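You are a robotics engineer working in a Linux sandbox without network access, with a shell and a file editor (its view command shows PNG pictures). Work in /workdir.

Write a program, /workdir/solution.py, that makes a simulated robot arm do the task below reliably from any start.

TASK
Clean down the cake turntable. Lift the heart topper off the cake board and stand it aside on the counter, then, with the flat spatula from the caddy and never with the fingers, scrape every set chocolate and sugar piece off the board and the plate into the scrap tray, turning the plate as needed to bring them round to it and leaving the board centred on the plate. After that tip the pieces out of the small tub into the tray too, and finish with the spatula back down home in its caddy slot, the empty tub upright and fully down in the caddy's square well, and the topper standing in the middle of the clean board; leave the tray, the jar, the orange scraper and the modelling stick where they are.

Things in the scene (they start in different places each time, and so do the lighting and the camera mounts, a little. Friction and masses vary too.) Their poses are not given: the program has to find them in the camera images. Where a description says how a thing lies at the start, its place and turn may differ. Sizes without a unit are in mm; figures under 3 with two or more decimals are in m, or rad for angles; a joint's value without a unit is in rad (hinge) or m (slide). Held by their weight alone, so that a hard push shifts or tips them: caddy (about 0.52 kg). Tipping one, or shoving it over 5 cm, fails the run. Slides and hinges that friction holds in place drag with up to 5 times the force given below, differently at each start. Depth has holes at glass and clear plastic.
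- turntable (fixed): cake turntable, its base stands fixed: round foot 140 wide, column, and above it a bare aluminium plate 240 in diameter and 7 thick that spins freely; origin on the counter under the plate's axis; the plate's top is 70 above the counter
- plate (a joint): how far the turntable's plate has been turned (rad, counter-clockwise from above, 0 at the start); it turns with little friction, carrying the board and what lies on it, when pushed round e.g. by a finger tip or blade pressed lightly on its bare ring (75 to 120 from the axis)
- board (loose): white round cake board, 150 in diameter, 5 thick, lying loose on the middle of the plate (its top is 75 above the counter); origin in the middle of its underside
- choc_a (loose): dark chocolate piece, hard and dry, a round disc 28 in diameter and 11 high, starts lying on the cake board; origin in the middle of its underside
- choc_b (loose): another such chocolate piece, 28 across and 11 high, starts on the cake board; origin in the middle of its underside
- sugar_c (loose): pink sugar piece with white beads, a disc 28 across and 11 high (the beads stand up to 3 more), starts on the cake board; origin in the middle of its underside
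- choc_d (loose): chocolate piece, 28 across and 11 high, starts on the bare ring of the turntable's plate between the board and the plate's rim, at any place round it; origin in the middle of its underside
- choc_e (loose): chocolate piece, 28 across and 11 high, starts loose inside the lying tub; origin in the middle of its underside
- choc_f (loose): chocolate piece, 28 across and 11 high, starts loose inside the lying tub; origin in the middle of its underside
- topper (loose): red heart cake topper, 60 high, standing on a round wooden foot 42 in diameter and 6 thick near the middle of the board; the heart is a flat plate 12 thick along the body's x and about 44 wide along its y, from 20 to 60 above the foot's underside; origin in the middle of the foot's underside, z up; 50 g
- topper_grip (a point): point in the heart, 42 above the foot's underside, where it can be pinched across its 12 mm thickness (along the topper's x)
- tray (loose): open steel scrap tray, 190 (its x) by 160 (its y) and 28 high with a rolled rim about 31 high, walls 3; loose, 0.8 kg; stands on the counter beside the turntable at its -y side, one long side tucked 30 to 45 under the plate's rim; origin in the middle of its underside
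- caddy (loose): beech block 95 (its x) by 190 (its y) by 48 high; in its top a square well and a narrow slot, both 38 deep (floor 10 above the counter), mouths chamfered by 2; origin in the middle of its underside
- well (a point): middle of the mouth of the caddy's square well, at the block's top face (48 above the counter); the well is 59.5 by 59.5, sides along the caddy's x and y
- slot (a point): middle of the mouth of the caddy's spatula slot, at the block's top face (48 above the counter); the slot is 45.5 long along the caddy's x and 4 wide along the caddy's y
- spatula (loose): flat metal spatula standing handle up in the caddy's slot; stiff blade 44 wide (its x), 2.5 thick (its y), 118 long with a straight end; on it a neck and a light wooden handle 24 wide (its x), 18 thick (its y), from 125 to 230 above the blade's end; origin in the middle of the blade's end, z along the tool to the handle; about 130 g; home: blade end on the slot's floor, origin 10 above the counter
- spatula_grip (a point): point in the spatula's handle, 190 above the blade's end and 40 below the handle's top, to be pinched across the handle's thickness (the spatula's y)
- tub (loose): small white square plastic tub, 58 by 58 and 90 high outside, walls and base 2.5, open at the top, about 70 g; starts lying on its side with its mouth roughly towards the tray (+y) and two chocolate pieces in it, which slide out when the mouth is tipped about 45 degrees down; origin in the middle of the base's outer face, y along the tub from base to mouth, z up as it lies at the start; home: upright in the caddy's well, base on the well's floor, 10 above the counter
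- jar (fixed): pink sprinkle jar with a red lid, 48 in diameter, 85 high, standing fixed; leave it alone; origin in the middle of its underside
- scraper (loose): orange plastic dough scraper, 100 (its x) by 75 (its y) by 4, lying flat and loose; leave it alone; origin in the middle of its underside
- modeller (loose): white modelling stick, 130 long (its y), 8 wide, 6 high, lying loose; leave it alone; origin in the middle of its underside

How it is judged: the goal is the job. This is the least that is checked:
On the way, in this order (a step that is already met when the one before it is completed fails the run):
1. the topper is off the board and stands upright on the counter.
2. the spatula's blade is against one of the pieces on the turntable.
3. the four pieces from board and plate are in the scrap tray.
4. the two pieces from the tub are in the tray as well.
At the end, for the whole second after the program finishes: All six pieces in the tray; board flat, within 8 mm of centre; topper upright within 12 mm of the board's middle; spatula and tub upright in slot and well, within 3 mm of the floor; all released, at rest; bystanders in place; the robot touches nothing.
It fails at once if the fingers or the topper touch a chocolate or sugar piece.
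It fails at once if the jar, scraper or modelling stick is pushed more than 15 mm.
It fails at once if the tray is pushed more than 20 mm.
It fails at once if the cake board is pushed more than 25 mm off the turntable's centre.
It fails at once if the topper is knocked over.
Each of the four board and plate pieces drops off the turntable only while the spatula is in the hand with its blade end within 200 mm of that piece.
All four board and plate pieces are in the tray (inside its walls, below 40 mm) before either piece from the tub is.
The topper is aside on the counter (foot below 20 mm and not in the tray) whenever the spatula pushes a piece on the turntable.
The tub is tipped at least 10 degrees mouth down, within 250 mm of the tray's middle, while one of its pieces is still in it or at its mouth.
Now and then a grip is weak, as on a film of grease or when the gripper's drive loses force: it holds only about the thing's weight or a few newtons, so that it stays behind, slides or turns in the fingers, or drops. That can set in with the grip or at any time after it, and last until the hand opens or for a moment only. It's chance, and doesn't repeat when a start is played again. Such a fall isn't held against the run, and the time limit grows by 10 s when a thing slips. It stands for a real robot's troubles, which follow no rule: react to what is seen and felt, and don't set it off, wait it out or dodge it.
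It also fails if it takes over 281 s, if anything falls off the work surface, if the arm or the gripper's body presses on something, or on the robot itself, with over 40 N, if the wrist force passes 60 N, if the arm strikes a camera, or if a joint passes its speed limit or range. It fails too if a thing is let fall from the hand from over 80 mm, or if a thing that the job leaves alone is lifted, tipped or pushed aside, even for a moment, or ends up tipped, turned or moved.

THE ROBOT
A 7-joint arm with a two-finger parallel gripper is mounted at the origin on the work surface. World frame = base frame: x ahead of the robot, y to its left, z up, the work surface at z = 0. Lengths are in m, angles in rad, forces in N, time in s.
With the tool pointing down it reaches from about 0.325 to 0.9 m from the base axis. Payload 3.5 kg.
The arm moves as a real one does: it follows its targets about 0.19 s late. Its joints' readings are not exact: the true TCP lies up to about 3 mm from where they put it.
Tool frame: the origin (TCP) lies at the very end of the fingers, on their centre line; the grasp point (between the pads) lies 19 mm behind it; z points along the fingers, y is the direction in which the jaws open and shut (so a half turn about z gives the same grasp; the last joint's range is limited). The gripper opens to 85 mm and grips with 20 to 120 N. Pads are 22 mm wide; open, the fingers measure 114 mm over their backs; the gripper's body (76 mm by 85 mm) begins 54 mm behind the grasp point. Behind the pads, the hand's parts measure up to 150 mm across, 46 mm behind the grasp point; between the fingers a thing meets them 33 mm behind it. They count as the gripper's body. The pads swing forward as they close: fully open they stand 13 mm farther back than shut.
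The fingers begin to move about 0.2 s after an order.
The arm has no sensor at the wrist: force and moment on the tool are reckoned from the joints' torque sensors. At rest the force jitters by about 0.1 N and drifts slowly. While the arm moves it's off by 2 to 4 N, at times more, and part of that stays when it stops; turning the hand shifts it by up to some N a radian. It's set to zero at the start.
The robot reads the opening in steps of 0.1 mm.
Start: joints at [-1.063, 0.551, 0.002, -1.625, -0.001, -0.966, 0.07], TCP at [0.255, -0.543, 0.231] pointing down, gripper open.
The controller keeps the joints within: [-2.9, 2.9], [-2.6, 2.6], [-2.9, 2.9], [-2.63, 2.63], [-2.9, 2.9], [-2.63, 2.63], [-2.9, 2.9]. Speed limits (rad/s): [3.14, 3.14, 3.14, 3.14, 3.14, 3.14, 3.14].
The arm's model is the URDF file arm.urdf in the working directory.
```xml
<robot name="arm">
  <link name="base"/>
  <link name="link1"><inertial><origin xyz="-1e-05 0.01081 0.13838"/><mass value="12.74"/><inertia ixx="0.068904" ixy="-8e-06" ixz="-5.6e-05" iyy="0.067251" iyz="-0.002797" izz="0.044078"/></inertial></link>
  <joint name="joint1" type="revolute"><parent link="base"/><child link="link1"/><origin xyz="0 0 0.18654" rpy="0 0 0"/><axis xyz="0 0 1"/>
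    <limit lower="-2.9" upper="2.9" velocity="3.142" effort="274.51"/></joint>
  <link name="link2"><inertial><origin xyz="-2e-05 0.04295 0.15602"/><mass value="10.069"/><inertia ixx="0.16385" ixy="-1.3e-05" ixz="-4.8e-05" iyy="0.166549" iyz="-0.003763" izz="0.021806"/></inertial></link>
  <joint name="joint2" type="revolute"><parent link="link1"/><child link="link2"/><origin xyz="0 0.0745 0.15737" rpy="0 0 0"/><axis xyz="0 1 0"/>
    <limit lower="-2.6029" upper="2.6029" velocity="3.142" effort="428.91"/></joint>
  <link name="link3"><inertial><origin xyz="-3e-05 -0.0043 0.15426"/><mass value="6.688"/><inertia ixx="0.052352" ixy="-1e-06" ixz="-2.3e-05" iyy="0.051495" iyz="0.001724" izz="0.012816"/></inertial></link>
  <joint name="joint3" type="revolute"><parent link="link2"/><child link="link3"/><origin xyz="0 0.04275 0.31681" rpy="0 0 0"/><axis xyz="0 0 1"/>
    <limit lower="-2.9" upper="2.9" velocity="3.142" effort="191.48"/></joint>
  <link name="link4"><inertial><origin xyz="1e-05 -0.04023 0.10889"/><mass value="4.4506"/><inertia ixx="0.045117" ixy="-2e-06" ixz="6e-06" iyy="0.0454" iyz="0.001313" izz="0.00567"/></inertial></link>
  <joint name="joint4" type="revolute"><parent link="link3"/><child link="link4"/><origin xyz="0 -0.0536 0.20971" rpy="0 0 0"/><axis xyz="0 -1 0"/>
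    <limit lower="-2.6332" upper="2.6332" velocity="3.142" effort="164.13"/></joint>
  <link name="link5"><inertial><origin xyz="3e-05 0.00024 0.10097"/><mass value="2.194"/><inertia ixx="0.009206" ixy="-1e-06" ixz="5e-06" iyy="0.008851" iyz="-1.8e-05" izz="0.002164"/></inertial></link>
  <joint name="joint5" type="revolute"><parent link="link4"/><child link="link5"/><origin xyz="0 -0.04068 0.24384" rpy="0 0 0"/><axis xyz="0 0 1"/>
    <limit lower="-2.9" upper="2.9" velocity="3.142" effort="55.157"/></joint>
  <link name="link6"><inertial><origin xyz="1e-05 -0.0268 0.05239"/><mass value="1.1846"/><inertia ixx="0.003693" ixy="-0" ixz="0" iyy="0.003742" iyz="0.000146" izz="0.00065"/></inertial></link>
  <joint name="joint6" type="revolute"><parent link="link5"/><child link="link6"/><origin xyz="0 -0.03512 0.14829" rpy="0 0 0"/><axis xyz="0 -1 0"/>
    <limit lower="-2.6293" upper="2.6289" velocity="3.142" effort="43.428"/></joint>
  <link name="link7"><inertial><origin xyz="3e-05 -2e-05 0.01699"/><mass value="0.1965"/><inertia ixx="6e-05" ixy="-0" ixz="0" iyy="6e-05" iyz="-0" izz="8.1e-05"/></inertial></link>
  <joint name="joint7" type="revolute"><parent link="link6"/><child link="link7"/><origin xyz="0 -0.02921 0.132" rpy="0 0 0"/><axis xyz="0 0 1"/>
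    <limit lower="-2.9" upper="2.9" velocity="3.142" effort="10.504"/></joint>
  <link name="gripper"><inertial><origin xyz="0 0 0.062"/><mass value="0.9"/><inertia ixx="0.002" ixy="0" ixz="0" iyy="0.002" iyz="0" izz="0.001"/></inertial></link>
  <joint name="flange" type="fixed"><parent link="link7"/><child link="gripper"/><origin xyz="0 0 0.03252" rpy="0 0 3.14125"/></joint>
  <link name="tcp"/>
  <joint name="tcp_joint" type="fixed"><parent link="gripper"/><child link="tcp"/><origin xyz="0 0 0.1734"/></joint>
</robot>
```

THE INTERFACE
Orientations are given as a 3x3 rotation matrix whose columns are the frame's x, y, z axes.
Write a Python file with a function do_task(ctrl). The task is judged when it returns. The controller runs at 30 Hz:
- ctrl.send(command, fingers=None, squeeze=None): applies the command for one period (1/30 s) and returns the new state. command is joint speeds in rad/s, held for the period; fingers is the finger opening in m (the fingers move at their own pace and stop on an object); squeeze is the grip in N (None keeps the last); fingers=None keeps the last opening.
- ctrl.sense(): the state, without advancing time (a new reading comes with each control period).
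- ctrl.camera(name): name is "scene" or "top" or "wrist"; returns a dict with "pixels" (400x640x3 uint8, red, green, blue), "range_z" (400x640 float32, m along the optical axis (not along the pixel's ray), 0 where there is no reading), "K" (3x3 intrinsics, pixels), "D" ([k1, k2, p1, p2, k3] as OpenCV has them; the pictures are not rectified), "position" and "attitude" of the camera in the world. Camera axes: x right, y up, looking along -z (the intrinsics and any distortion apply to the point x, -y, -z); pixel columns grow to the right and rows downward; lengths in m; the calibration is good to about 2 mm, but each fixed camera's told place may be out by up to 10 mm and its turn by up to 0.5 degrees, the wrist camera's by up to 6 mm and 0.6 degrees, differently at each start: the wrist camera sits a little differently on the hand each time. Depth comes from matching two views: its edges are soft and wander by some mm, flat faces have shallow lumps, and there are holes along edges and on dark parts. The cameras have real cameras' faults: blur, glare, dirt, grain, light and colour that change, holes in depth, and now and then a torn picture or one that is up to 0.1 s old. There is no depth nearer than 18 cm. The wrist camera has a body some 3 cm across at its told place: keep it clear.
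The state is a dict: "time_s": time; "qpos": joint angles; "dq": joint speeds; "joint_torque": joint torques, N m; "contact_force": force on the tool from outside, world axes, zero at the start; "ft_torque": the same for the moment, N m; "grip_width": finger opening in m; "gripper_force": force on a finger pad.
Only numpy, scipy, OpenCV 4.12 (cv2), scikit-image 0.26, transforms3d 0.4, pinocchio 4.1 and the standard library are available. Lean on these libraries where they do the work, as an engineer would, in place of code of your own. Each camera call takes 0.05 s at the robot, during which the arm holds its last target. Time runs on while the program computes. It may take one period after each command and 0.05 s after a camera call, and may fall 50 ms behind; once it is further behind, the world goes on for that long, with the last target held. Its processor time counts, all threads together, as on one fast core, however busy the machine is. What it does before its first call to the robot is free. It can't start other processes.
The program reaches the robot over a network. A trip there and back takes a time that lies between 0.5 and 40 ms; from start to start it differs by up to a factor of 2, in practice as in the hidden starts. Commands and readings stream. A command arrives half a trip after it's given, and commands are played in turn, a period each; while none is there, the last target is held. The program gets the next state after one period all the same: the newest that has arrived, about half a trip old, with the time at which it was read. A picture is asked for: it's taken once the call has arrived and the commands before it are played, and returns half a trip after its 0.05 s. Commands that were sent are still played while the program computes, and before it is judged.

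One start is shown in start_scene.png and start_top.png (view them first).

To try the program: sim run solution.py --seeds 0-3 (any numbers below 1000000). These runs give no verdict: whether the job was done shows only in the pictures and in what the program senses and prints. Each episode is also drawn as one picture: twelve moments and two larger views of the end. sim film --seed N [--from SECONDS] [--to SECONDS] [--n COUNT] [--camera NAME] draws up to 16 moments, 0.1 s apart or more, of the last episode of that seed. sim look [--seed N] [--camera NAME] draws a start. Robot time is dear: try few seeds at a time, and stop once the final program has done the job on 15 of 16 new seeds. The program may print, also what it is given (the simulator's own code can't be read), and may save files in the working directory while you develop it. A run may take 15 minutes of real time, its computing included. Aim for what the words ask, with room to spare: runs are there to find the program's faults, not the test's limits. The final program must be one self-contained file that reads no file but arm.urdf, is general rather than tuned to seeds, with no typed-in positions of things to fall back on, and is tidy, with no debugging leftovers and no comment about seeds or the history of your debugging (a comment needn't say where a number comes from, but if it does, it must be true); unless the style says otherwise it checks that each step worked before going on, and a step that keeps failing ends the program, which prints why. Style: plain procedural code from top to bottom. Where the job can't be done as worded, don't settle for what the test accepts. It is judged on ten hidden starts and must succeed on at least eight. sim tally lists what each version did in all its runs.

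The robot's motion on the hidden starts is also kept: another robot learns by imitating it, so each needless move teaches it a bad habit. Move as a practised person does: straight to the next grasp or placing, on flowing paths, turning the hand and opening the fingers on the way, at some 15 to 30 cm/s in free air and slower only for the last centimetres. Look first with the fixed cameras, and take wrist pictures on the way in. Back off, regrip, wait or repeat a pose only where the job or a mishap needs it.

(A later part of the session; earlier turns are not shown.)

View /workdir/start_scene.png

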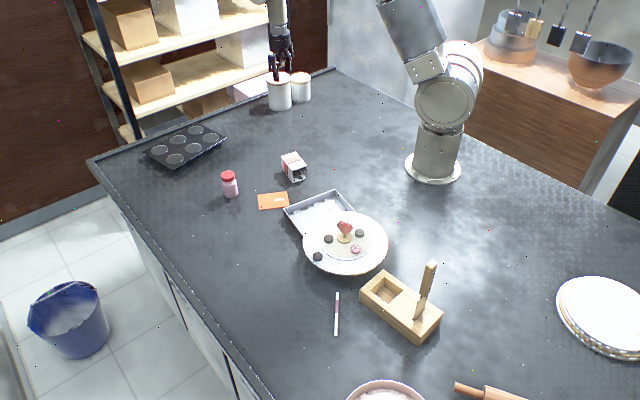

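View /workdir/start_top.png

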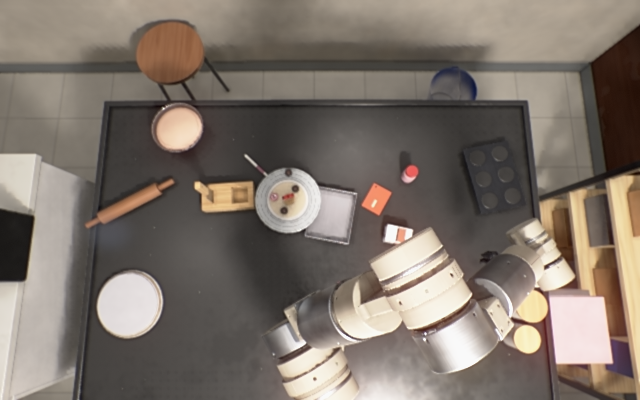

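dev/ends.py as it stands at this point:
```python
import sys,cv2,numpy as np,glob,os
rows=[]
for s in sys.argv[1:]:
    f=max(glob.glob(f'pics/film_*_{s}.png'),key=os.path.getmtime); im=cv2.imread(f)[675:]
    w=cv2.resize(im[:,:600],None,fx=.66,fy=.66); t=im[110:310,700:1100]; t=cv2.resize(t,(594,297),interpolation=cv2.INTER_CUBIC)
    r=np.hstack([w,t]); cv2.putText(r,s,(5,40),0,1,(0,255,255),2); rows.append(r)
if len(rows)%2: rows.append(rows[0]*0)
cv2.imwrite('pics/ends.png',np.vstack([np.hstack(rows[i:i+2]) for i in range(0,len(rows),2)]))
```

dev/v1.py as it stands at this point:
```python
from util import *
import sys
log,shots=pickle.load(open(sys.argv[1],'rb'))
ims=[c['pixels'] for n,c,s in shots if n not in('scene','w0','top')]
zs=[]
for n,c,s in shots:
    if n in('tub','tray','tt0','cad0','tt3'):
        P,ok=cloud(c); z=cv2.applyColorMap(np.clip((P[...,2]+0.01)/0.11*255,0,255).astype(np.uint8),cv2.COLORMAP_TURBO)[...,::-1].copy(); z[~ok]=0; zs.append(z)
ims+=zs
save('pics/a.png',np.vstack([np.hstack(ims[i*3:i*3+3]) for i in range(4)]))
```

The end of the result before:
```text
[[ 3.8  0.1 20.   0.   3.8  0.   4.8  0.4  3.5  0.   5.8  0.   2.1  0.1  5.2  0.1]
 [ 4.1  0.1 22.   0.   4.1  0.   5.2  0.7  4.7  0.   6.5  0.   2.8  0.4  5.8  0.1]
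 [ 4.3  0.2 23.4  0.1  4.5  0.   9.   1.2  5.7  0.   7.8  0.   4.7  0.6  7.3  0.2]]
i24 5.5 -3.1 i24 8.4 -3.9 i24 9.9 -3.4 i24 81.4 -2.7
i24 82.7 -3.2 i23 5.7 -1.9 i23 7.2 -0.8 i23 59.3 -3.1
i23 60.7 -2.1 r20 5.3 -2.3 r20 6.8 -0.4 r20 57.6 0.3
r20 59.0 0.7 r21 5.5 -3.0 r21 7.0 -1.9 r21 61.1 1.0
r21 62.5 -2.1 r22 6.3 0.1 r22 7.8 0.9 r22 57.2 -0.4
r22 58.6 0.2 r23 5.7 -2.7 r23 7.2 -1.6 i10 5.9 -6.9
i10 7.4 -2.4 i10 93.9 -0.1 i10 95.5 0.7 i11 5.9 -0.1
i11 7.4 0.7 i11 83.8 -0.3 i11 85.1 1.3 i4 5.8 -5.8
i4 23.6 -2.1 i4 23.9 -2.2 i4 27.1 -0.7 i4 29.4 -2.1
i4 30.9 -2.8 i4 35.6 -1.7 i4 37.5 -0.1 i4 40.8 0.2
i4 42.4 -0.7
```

```bash
cd /workdir && sim run solution.py --seeds 100-103; sim run solution.py --seeds 104-107; python3 dev/ends.py 100 101 102 103 104 105 106 107
```

View /workdir/pics/ends.png

```text
seed 100: ran (61.38 s, 0.85 s of it while the program computed)
  peaks (forces smoothed over 0.04 s; joint_speed as a share of its limit): {'wrist_N': 15.41, 'joint_speed': 0.6}
  printed:
    Done after 60.0 s.
seed 101: ran (62.08 s, 0.91 s of it while the program computed)
  peaks (forces smoothed over 0.04 s; joint_speed as a share of its limit): {'wrist_N': 13.52, 'joint_speed': 0.58}
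  printed:
    Done after 60.7 s.
seed 102: ran (67.19 s, 1.69 s of it while the program computed)
  peaks (forces smoothed over 0.04 s; joint_speed as a share of its limit): {'wrist_N': 12.32, 'joint_speed': 0.53}
  printed:
    At 60.9 s the topper has slid in the fingers.
    Done after 65.8 s.
seed 103: ran (79.25 s, 1.42 s of it while the program computed)
  peaks (forces smoothed over 0.04 s; joint_speed as a share of its limit): {'wrist_N': 11.02, 'joint_speed': 0.51}
  printed:
    At 46.8 s the grip on the tub went slack.
    Done after 77.9 s.
seed 100 drawn, picture: /workdir/pics/film_72_100.png
seed 101 drawn, picture: /workdir/pics/film_72_101.png
seed 102 drawn, picture: /workdir/pics/film_72_102.png
seed 103 drawn, picture: /workdir/pics/film_72_103.png
4 run
seed 104: ran (63.25 s, 0.82 s of it while the program computed)
  peaks (forces smoothed over 0.04 s; joint_speed as a share of its limit): {'wrist_N': 12.99, 'joint_speed': 0.57}
  printed:
    Done after 61.9 s.
seed 105: ran (71.19 s, 1.02 s of it while the program computed)
  peaks (forces smoothed over 0.04 s; joint_speed as a share of its limit): {'wrist_N': 10.99, 'joint_speed': 0.56}
  printed:
    At 15.8 s the grip on the spatula went slack.
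    Done after 69.8 s.
seed 106: ran (70.9 s, 2.93 s of it while the program computed)
  peaks (forces smoothed over 0.04 s; joint_speed as a share of its limit): {'wrist_N': 24.7, 'joint_speed': 0.6}
  printed:
    At 7.2 s the grip on the topper went slack.
    At 62.8 s the grip on the topper went slack.
    Done after 69.5 s.
seed 107: ran (69.14 s, 1.14 s of it while the program computed)
  peaks (forces smoothed over 0.04 s; joint_speed as a share of its limit): {'wrist_N': 14.2, 'joint_speed': 0.6}
  printed:
    Done after 67.8 s.
seed 104 drawn, picture: /workdir/pics/film_76_104.png
seed 105 drawn, picture: /workdir/pics/film_76_105.png
seed 106 drawn, picture: /workdir/pics/film_76_106.png
seed 107 drawn, picture: /workdir/pics/film_76_107.png
4 run
```

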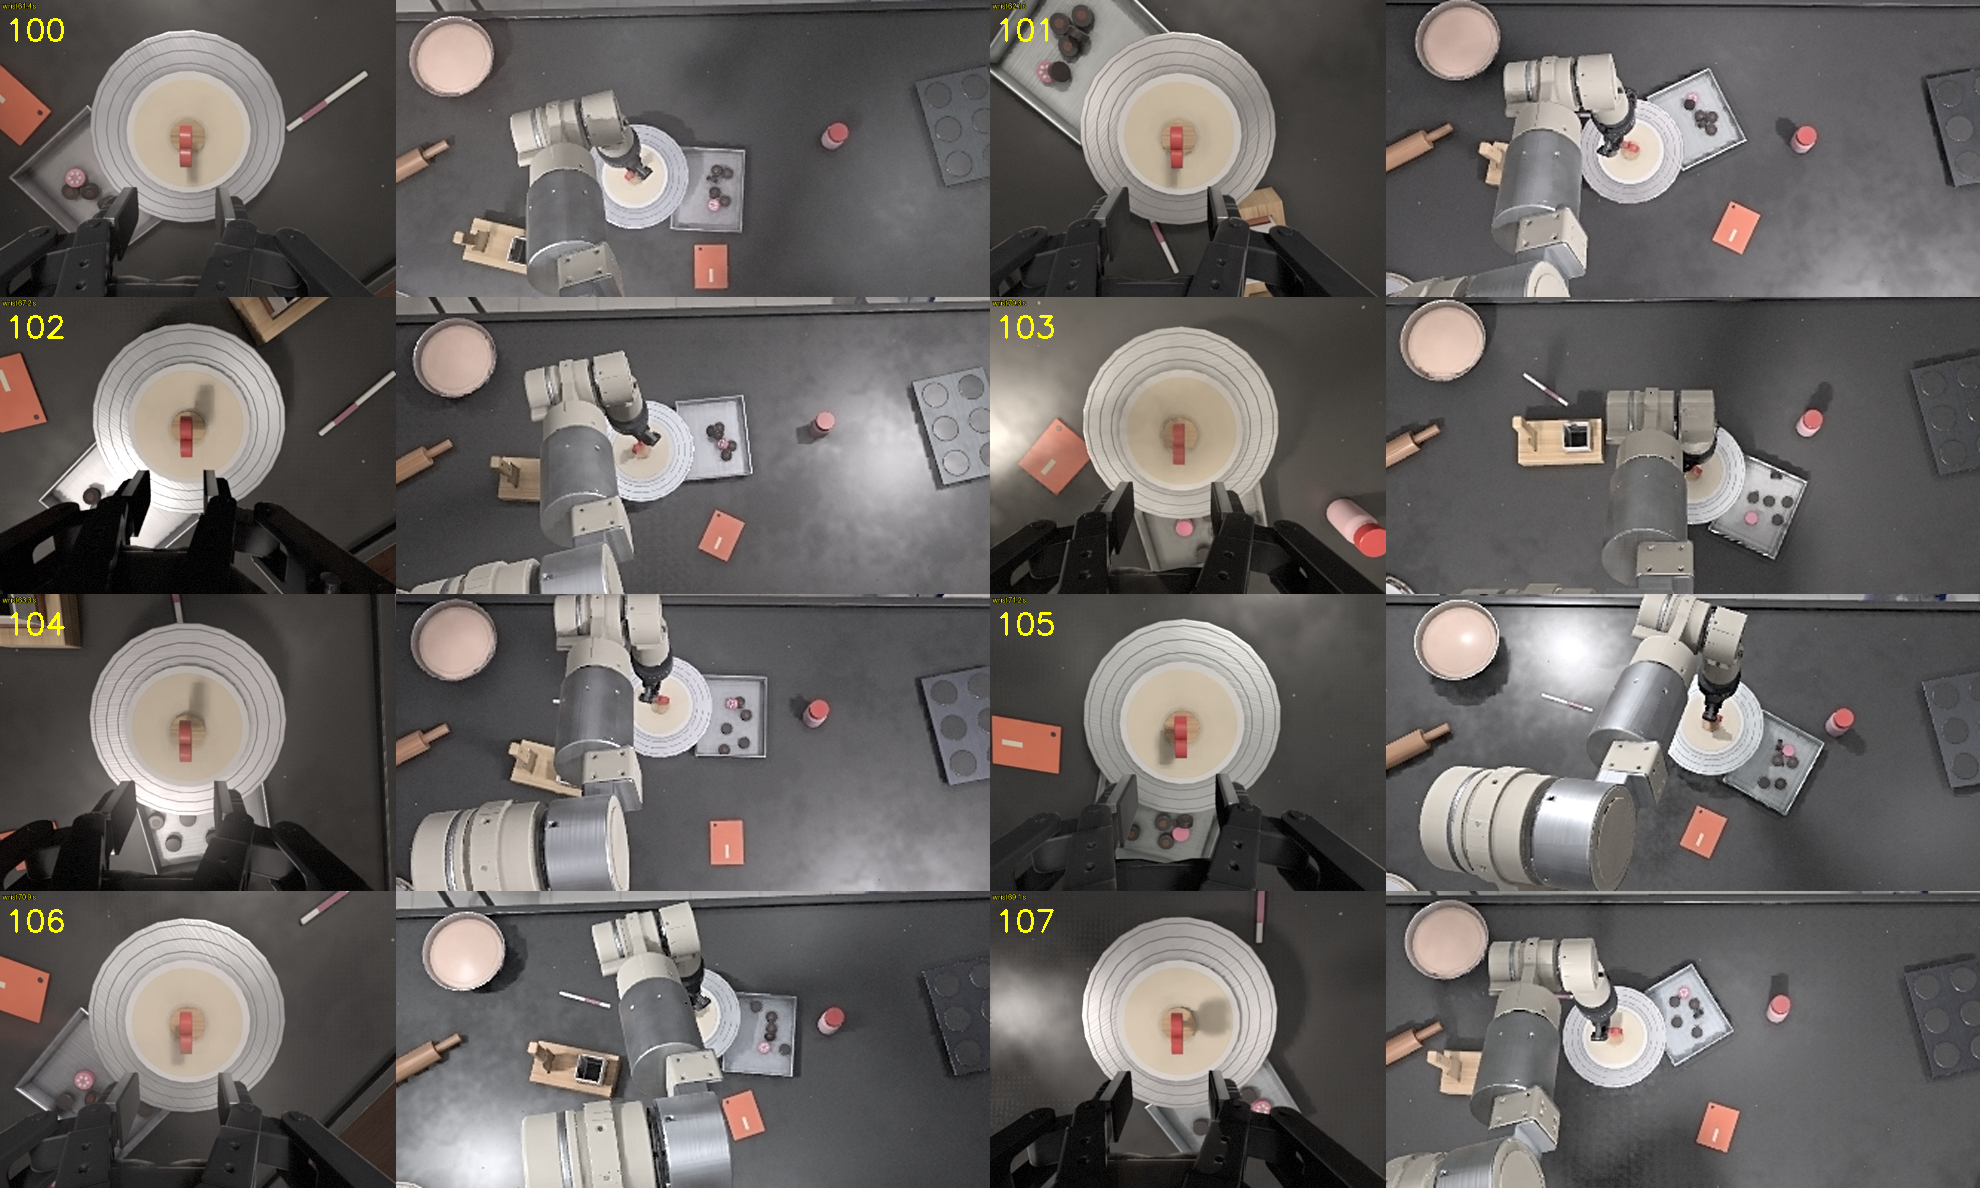

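```bash
cd /workdir && sim run solution.py --seeds 108-111; sim run solution.py --seeds 112-115; python3 dev/ends.py 108 109 110 111 112 113 114 115; sim film --seed 100 --from 60.5 --to 61 --n 1 --camera scene; python3 -c "
import cv2,glob,os; print(cv2.imread(max(glob.glob('pics/part_*_100.png'),key=os.path.getmtime)).shape)"
```

View /workdir/pics/ends.png

```text
seed 108: ran (62.41 s, 1.44 s of it while the program computed)
  peaks (forces smoothed over 0.04 s; joint_speed as a share of its limit): {'wrist_N': 14.8, 'joint_speed': 0.6}
  printed:
    Done after 61.1 s.
seed 109: ran (62.83 s, 0.73 s of it while the program computed)
  peaks (forces smoothed over 0.04 s; joint_speed as a share of its limit): {'wrist_N': 13.38, 'joint_speed': 0.6}
  printed:
    Done after 61.5 s.
seed 110: ran (61.8 s, 0.93 s of it while the program computed)
  peaks (forces smoothed over 0.04 s; joint_speed as a share of its limit): {'wrist_N': 12.17, 'joint_speed': 0.6}
  printed:
    Done after 60.5 s.
seed 111: ran (61.74 s, 0.91 s of it while the program computed)
  peaks (forces smoothed over 0.04 s; joint_speed as a share of its limit): {'wrist_N': 14.44, 'joint_speed': 0.54}
  printed:
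    Done after 60.4 s.
seed 108 drawn, picture: /workdir/pics/film_80_108.png
seed 109 drawn, picture: /workdir/pics/film_80_109.png
seed 110 drawn, picture: /workdir/pics/film_80_110.png
seed 111 drawn, picture: /workdir/pics/film_80_111.png
4 run
seed 112: ran (62.8 s, 1.17 s of it while the program computed)
  peaks (forces smoothed over 0.04 s; joint_speed as a share of its limit): {'wrist_N': 11.97, 'joint_speed': 0.51}
  printed:
    Done after 61.5 s.
seed 113: ran (68.7 s, 1.51 s of it while the program computed)
  peaks (forces smoothed over 0.04 s; joint_speed as a share of its limit): {'wrist_N': 11.39, 'joint_speed': 0.58}
  printed:
    Done after 67.3 s.
seed 114: ran (62.36 s, 1.12 s of it while the program computed)
  peaks (forces smoothed over 0.04 s; joint_speed as a share of its limit): {'wrist_N': 11.94, 'joint_speed': 0.6}
  printed:
    Done after 61.0 s.
seed 115: ran (62.43 s, 0.93 s of it while the program computed)
  peaks (forces smoothed over 0.04 s; joint_speed as a share of its limit): {'wrist_N': 12.6, 'joint_speed': 0.6}
  printed:
    Done after 61.1 s.
seed 112 drawn, picture: /workdir/pics/film_84_112.png
seed 113 drawn, picture: /workdir/pics/film_84_113.png
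seed 114 drawn, picture: /workdir/pics/film_84_114.png
seed 115 drawn, picture: /workdir/pics/film_84_115.png
4 run
picture: /workdir/pics/part_11_100.png
(450, 1200, 3)
```

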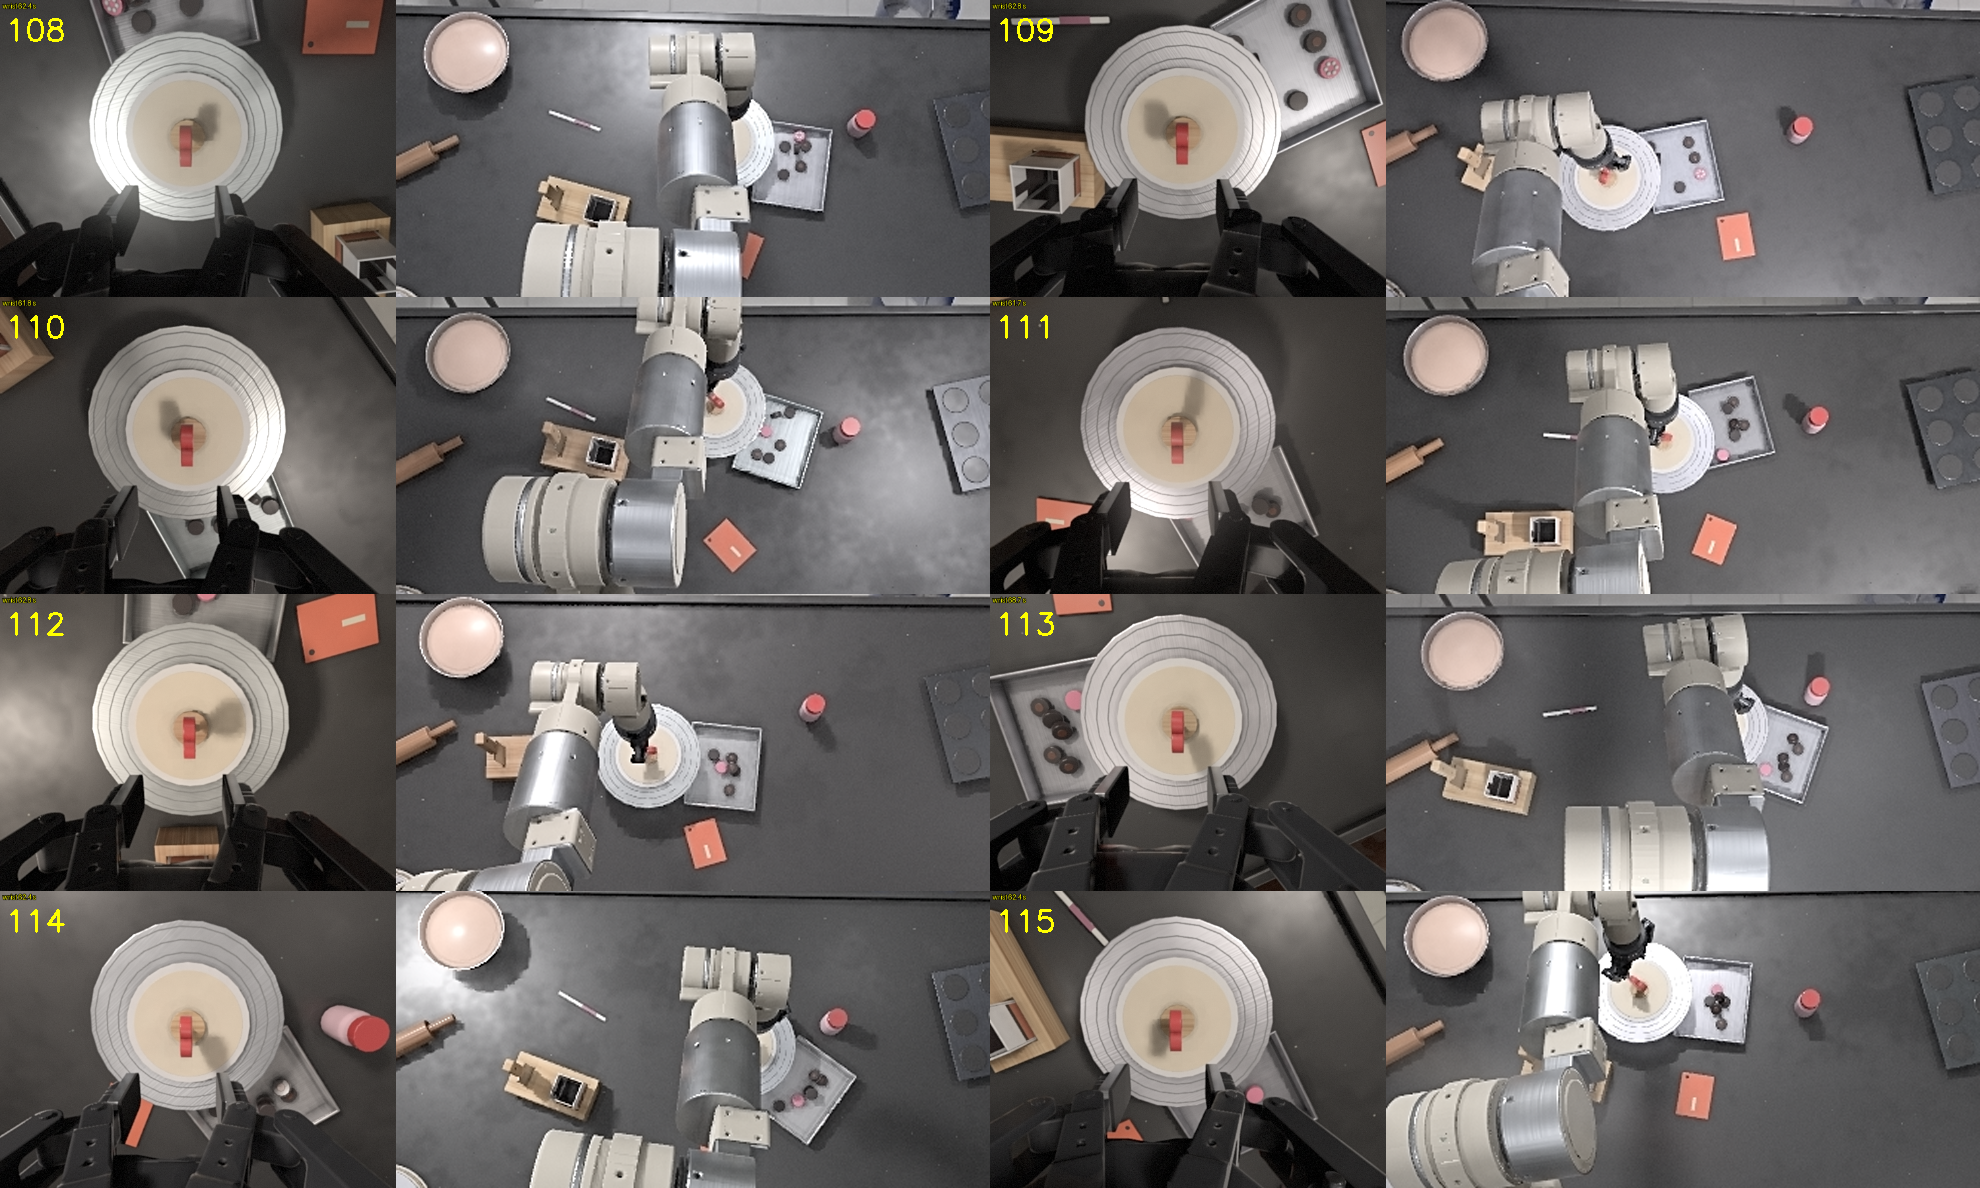

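```bash
cd /workdir && declare -A T=([100]=61 [101]=61.7 [102]=66.8 [103]=78.9 [104]=62.9 [105]=70.8 [106]=70.5 [107]=68.8 [108]=62 [109]=62.5 [110]=61.5 [111]=61.4 [112]=62.5 [113]=68.3 [114]=62 [115]=62.1); for s in ${!T[@]}; do sim film --seed $s --from ${T[$s]} --to ${T[$s]} --n 1 --camera scene >/dev/null; done; python3 - <<'E'
import cv2,glob,os,numpy as np
ims=[]
for s in range(100,116):
    im=cv2.imread(max(glob.glob(f'pics/part_*_{s}.png'),key=os.path.getmtime))[190:410,170:490]; im=cv2.resize(im,None,fx=1.5,fy=1.5,interpolation=cv2.INTER_CUBIC); cv2.putText(im,str(s),(5,25),0,.8,(0,255,255),2); ims.append(im)
cv2.imwrite('pics/a.png',np.vstack([np.hstack(ims[i:i+4]) for i in range(0,16,4)]))
E
sim film --seed 109 --from 41 --to 49 --n 16 --camera wrist; cp $(ls -t pics/part_*_109.png | head -1) pics/b.png; sim tally | tail -4
```

View /workdir/pics/a.png

View /workdir/pics/b.png

```text
picture: /workdir/pics/part_28_109.png
version 32, dev/logged.py: 4 runs, on seeds 20-23; peak wrist force 17 N, highest fall 40 mm, largest shift of a thing to be left alone 0 mm
version 33, dev/x23.py: 1 runs, on seeds 23; peak wrist force 13 N, highest fall 33 mm, largest shift of a thing to be left alone 0 mm
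version 34, dev/x24.py: 1 runs, on seeds 24; peak wrist force 15 N, highest fall 45 mm, largest shift of a thing to be left alone 0 mm
version 35, solution.py as it stands: 16 runs, on seeds 100-115; peak wrist force 25 N, highest fall 42 mm, largest shift of a thing to be left alone 0 mm
```

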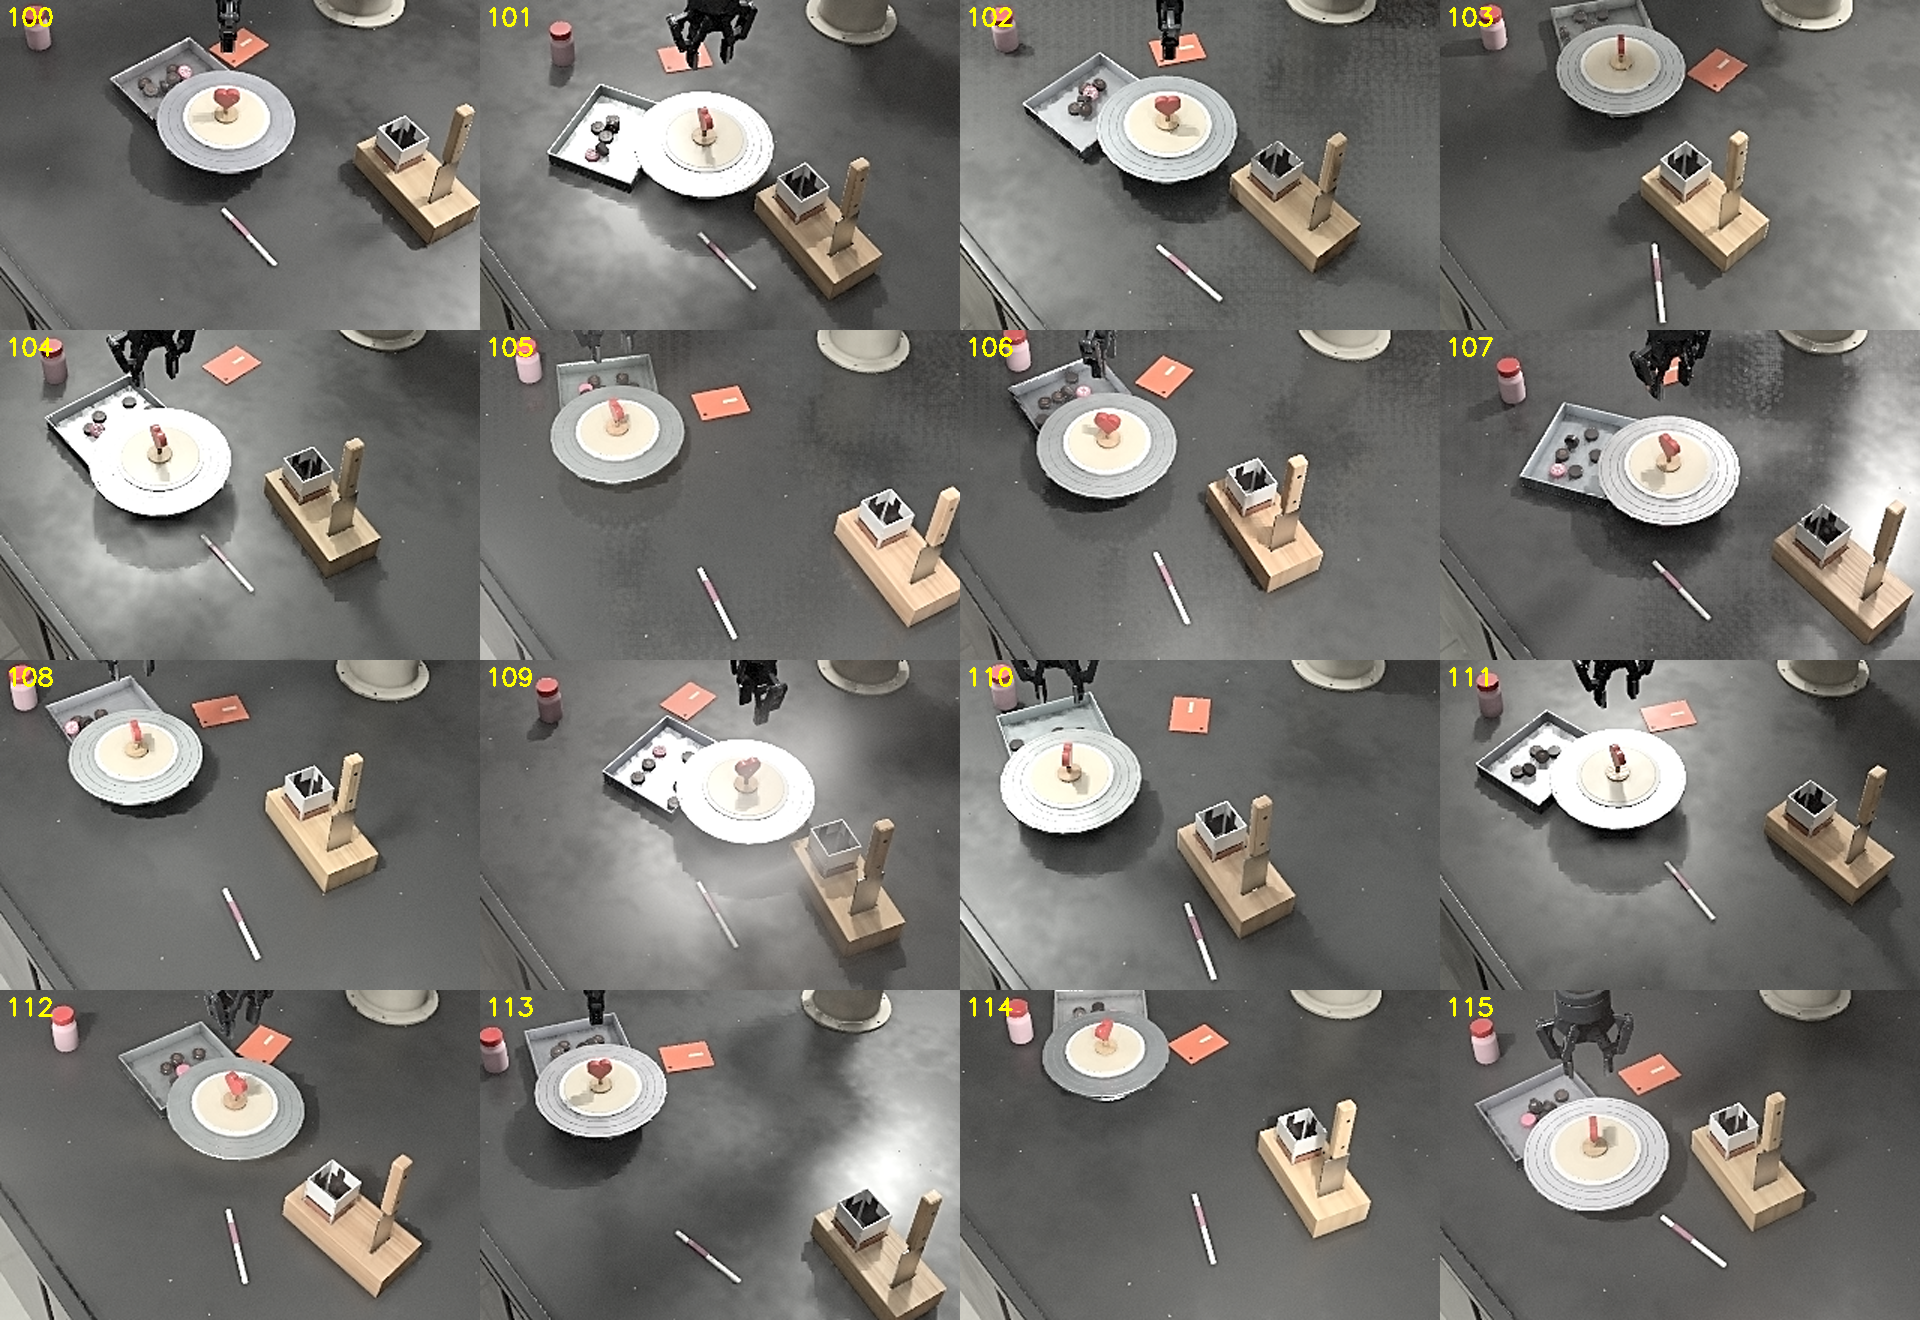

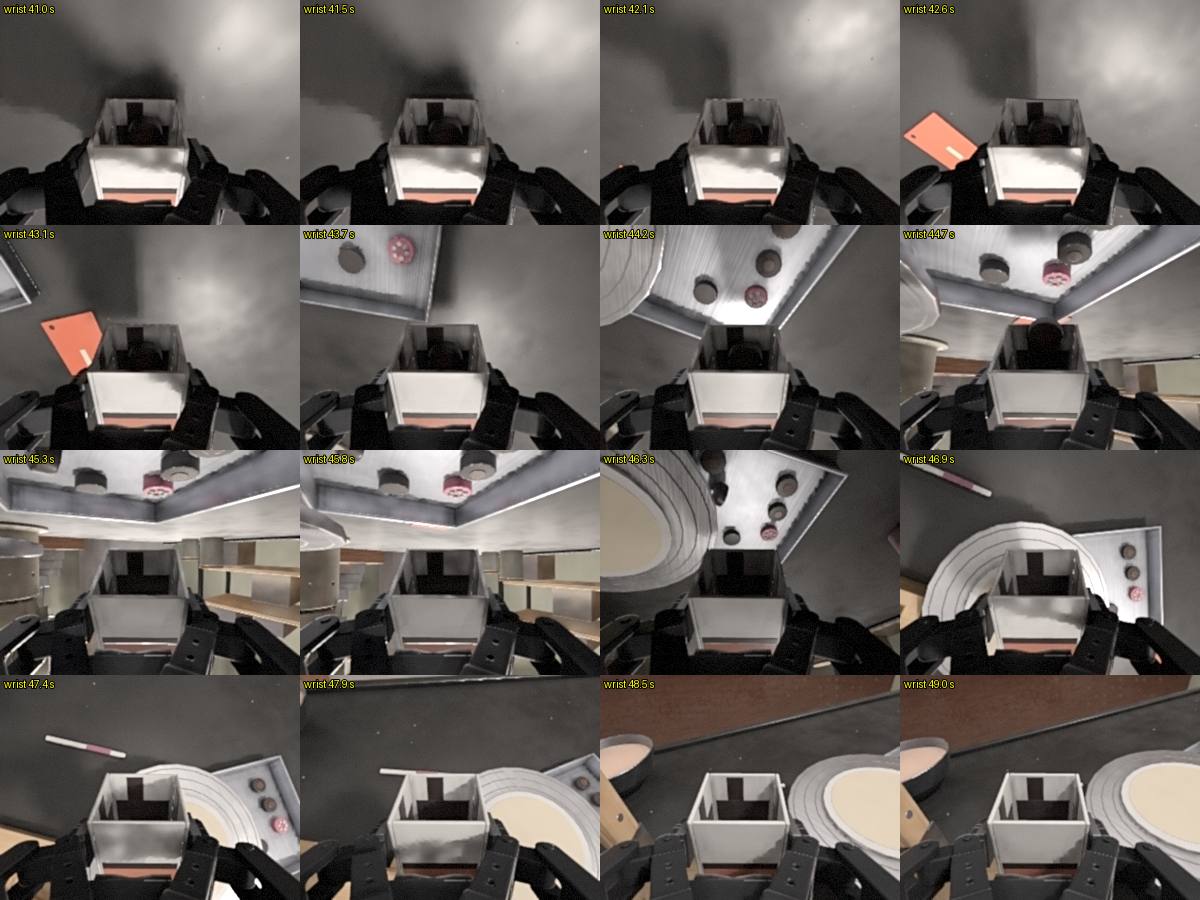

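```bash
cd /workdir && grep -n -i "seed\|debug\|open(\|pickle\|TODO" solution.py; grep -n "print(" solution.py; grep -n "^import\|^from" solution.py; python3 -c "
import cv2,numpy as np
cv2.imwrite('pics/a.png',np.vstack([cv2.imread(f'pics/film_{k}.png')[:675] for k in ('76_107','84_113')]))"
```

View /workdir/pics/a.png

```text
1868:            print(f"At {arm.state['time_s']:.1f} s {mishap}.")
1888:        print(f"Done after {arm.state['time_s']:.1f} s.")
1890:        print(f"Stopped: {reason}.")
11:from itertools import product
12:from types import SimpleNamespace
14:import cv2
15:import numpy as np
16:import pinocchio as pin
17:from scipy import ndimage
18:from scipy.optimize import least_squares
```

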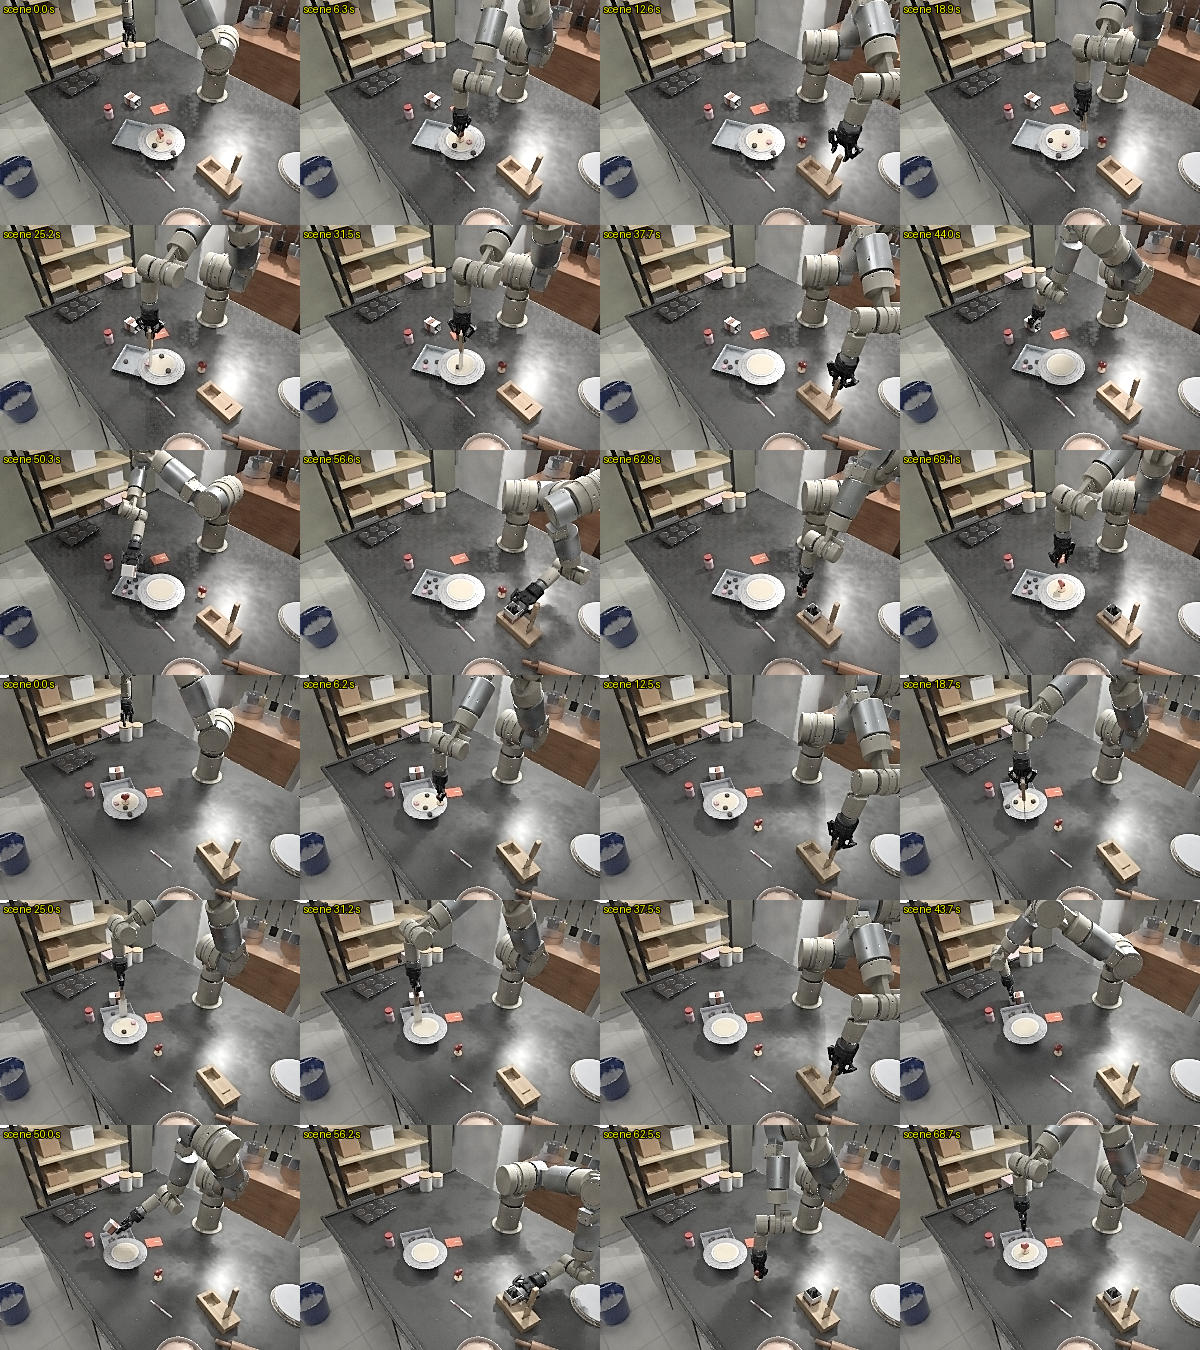

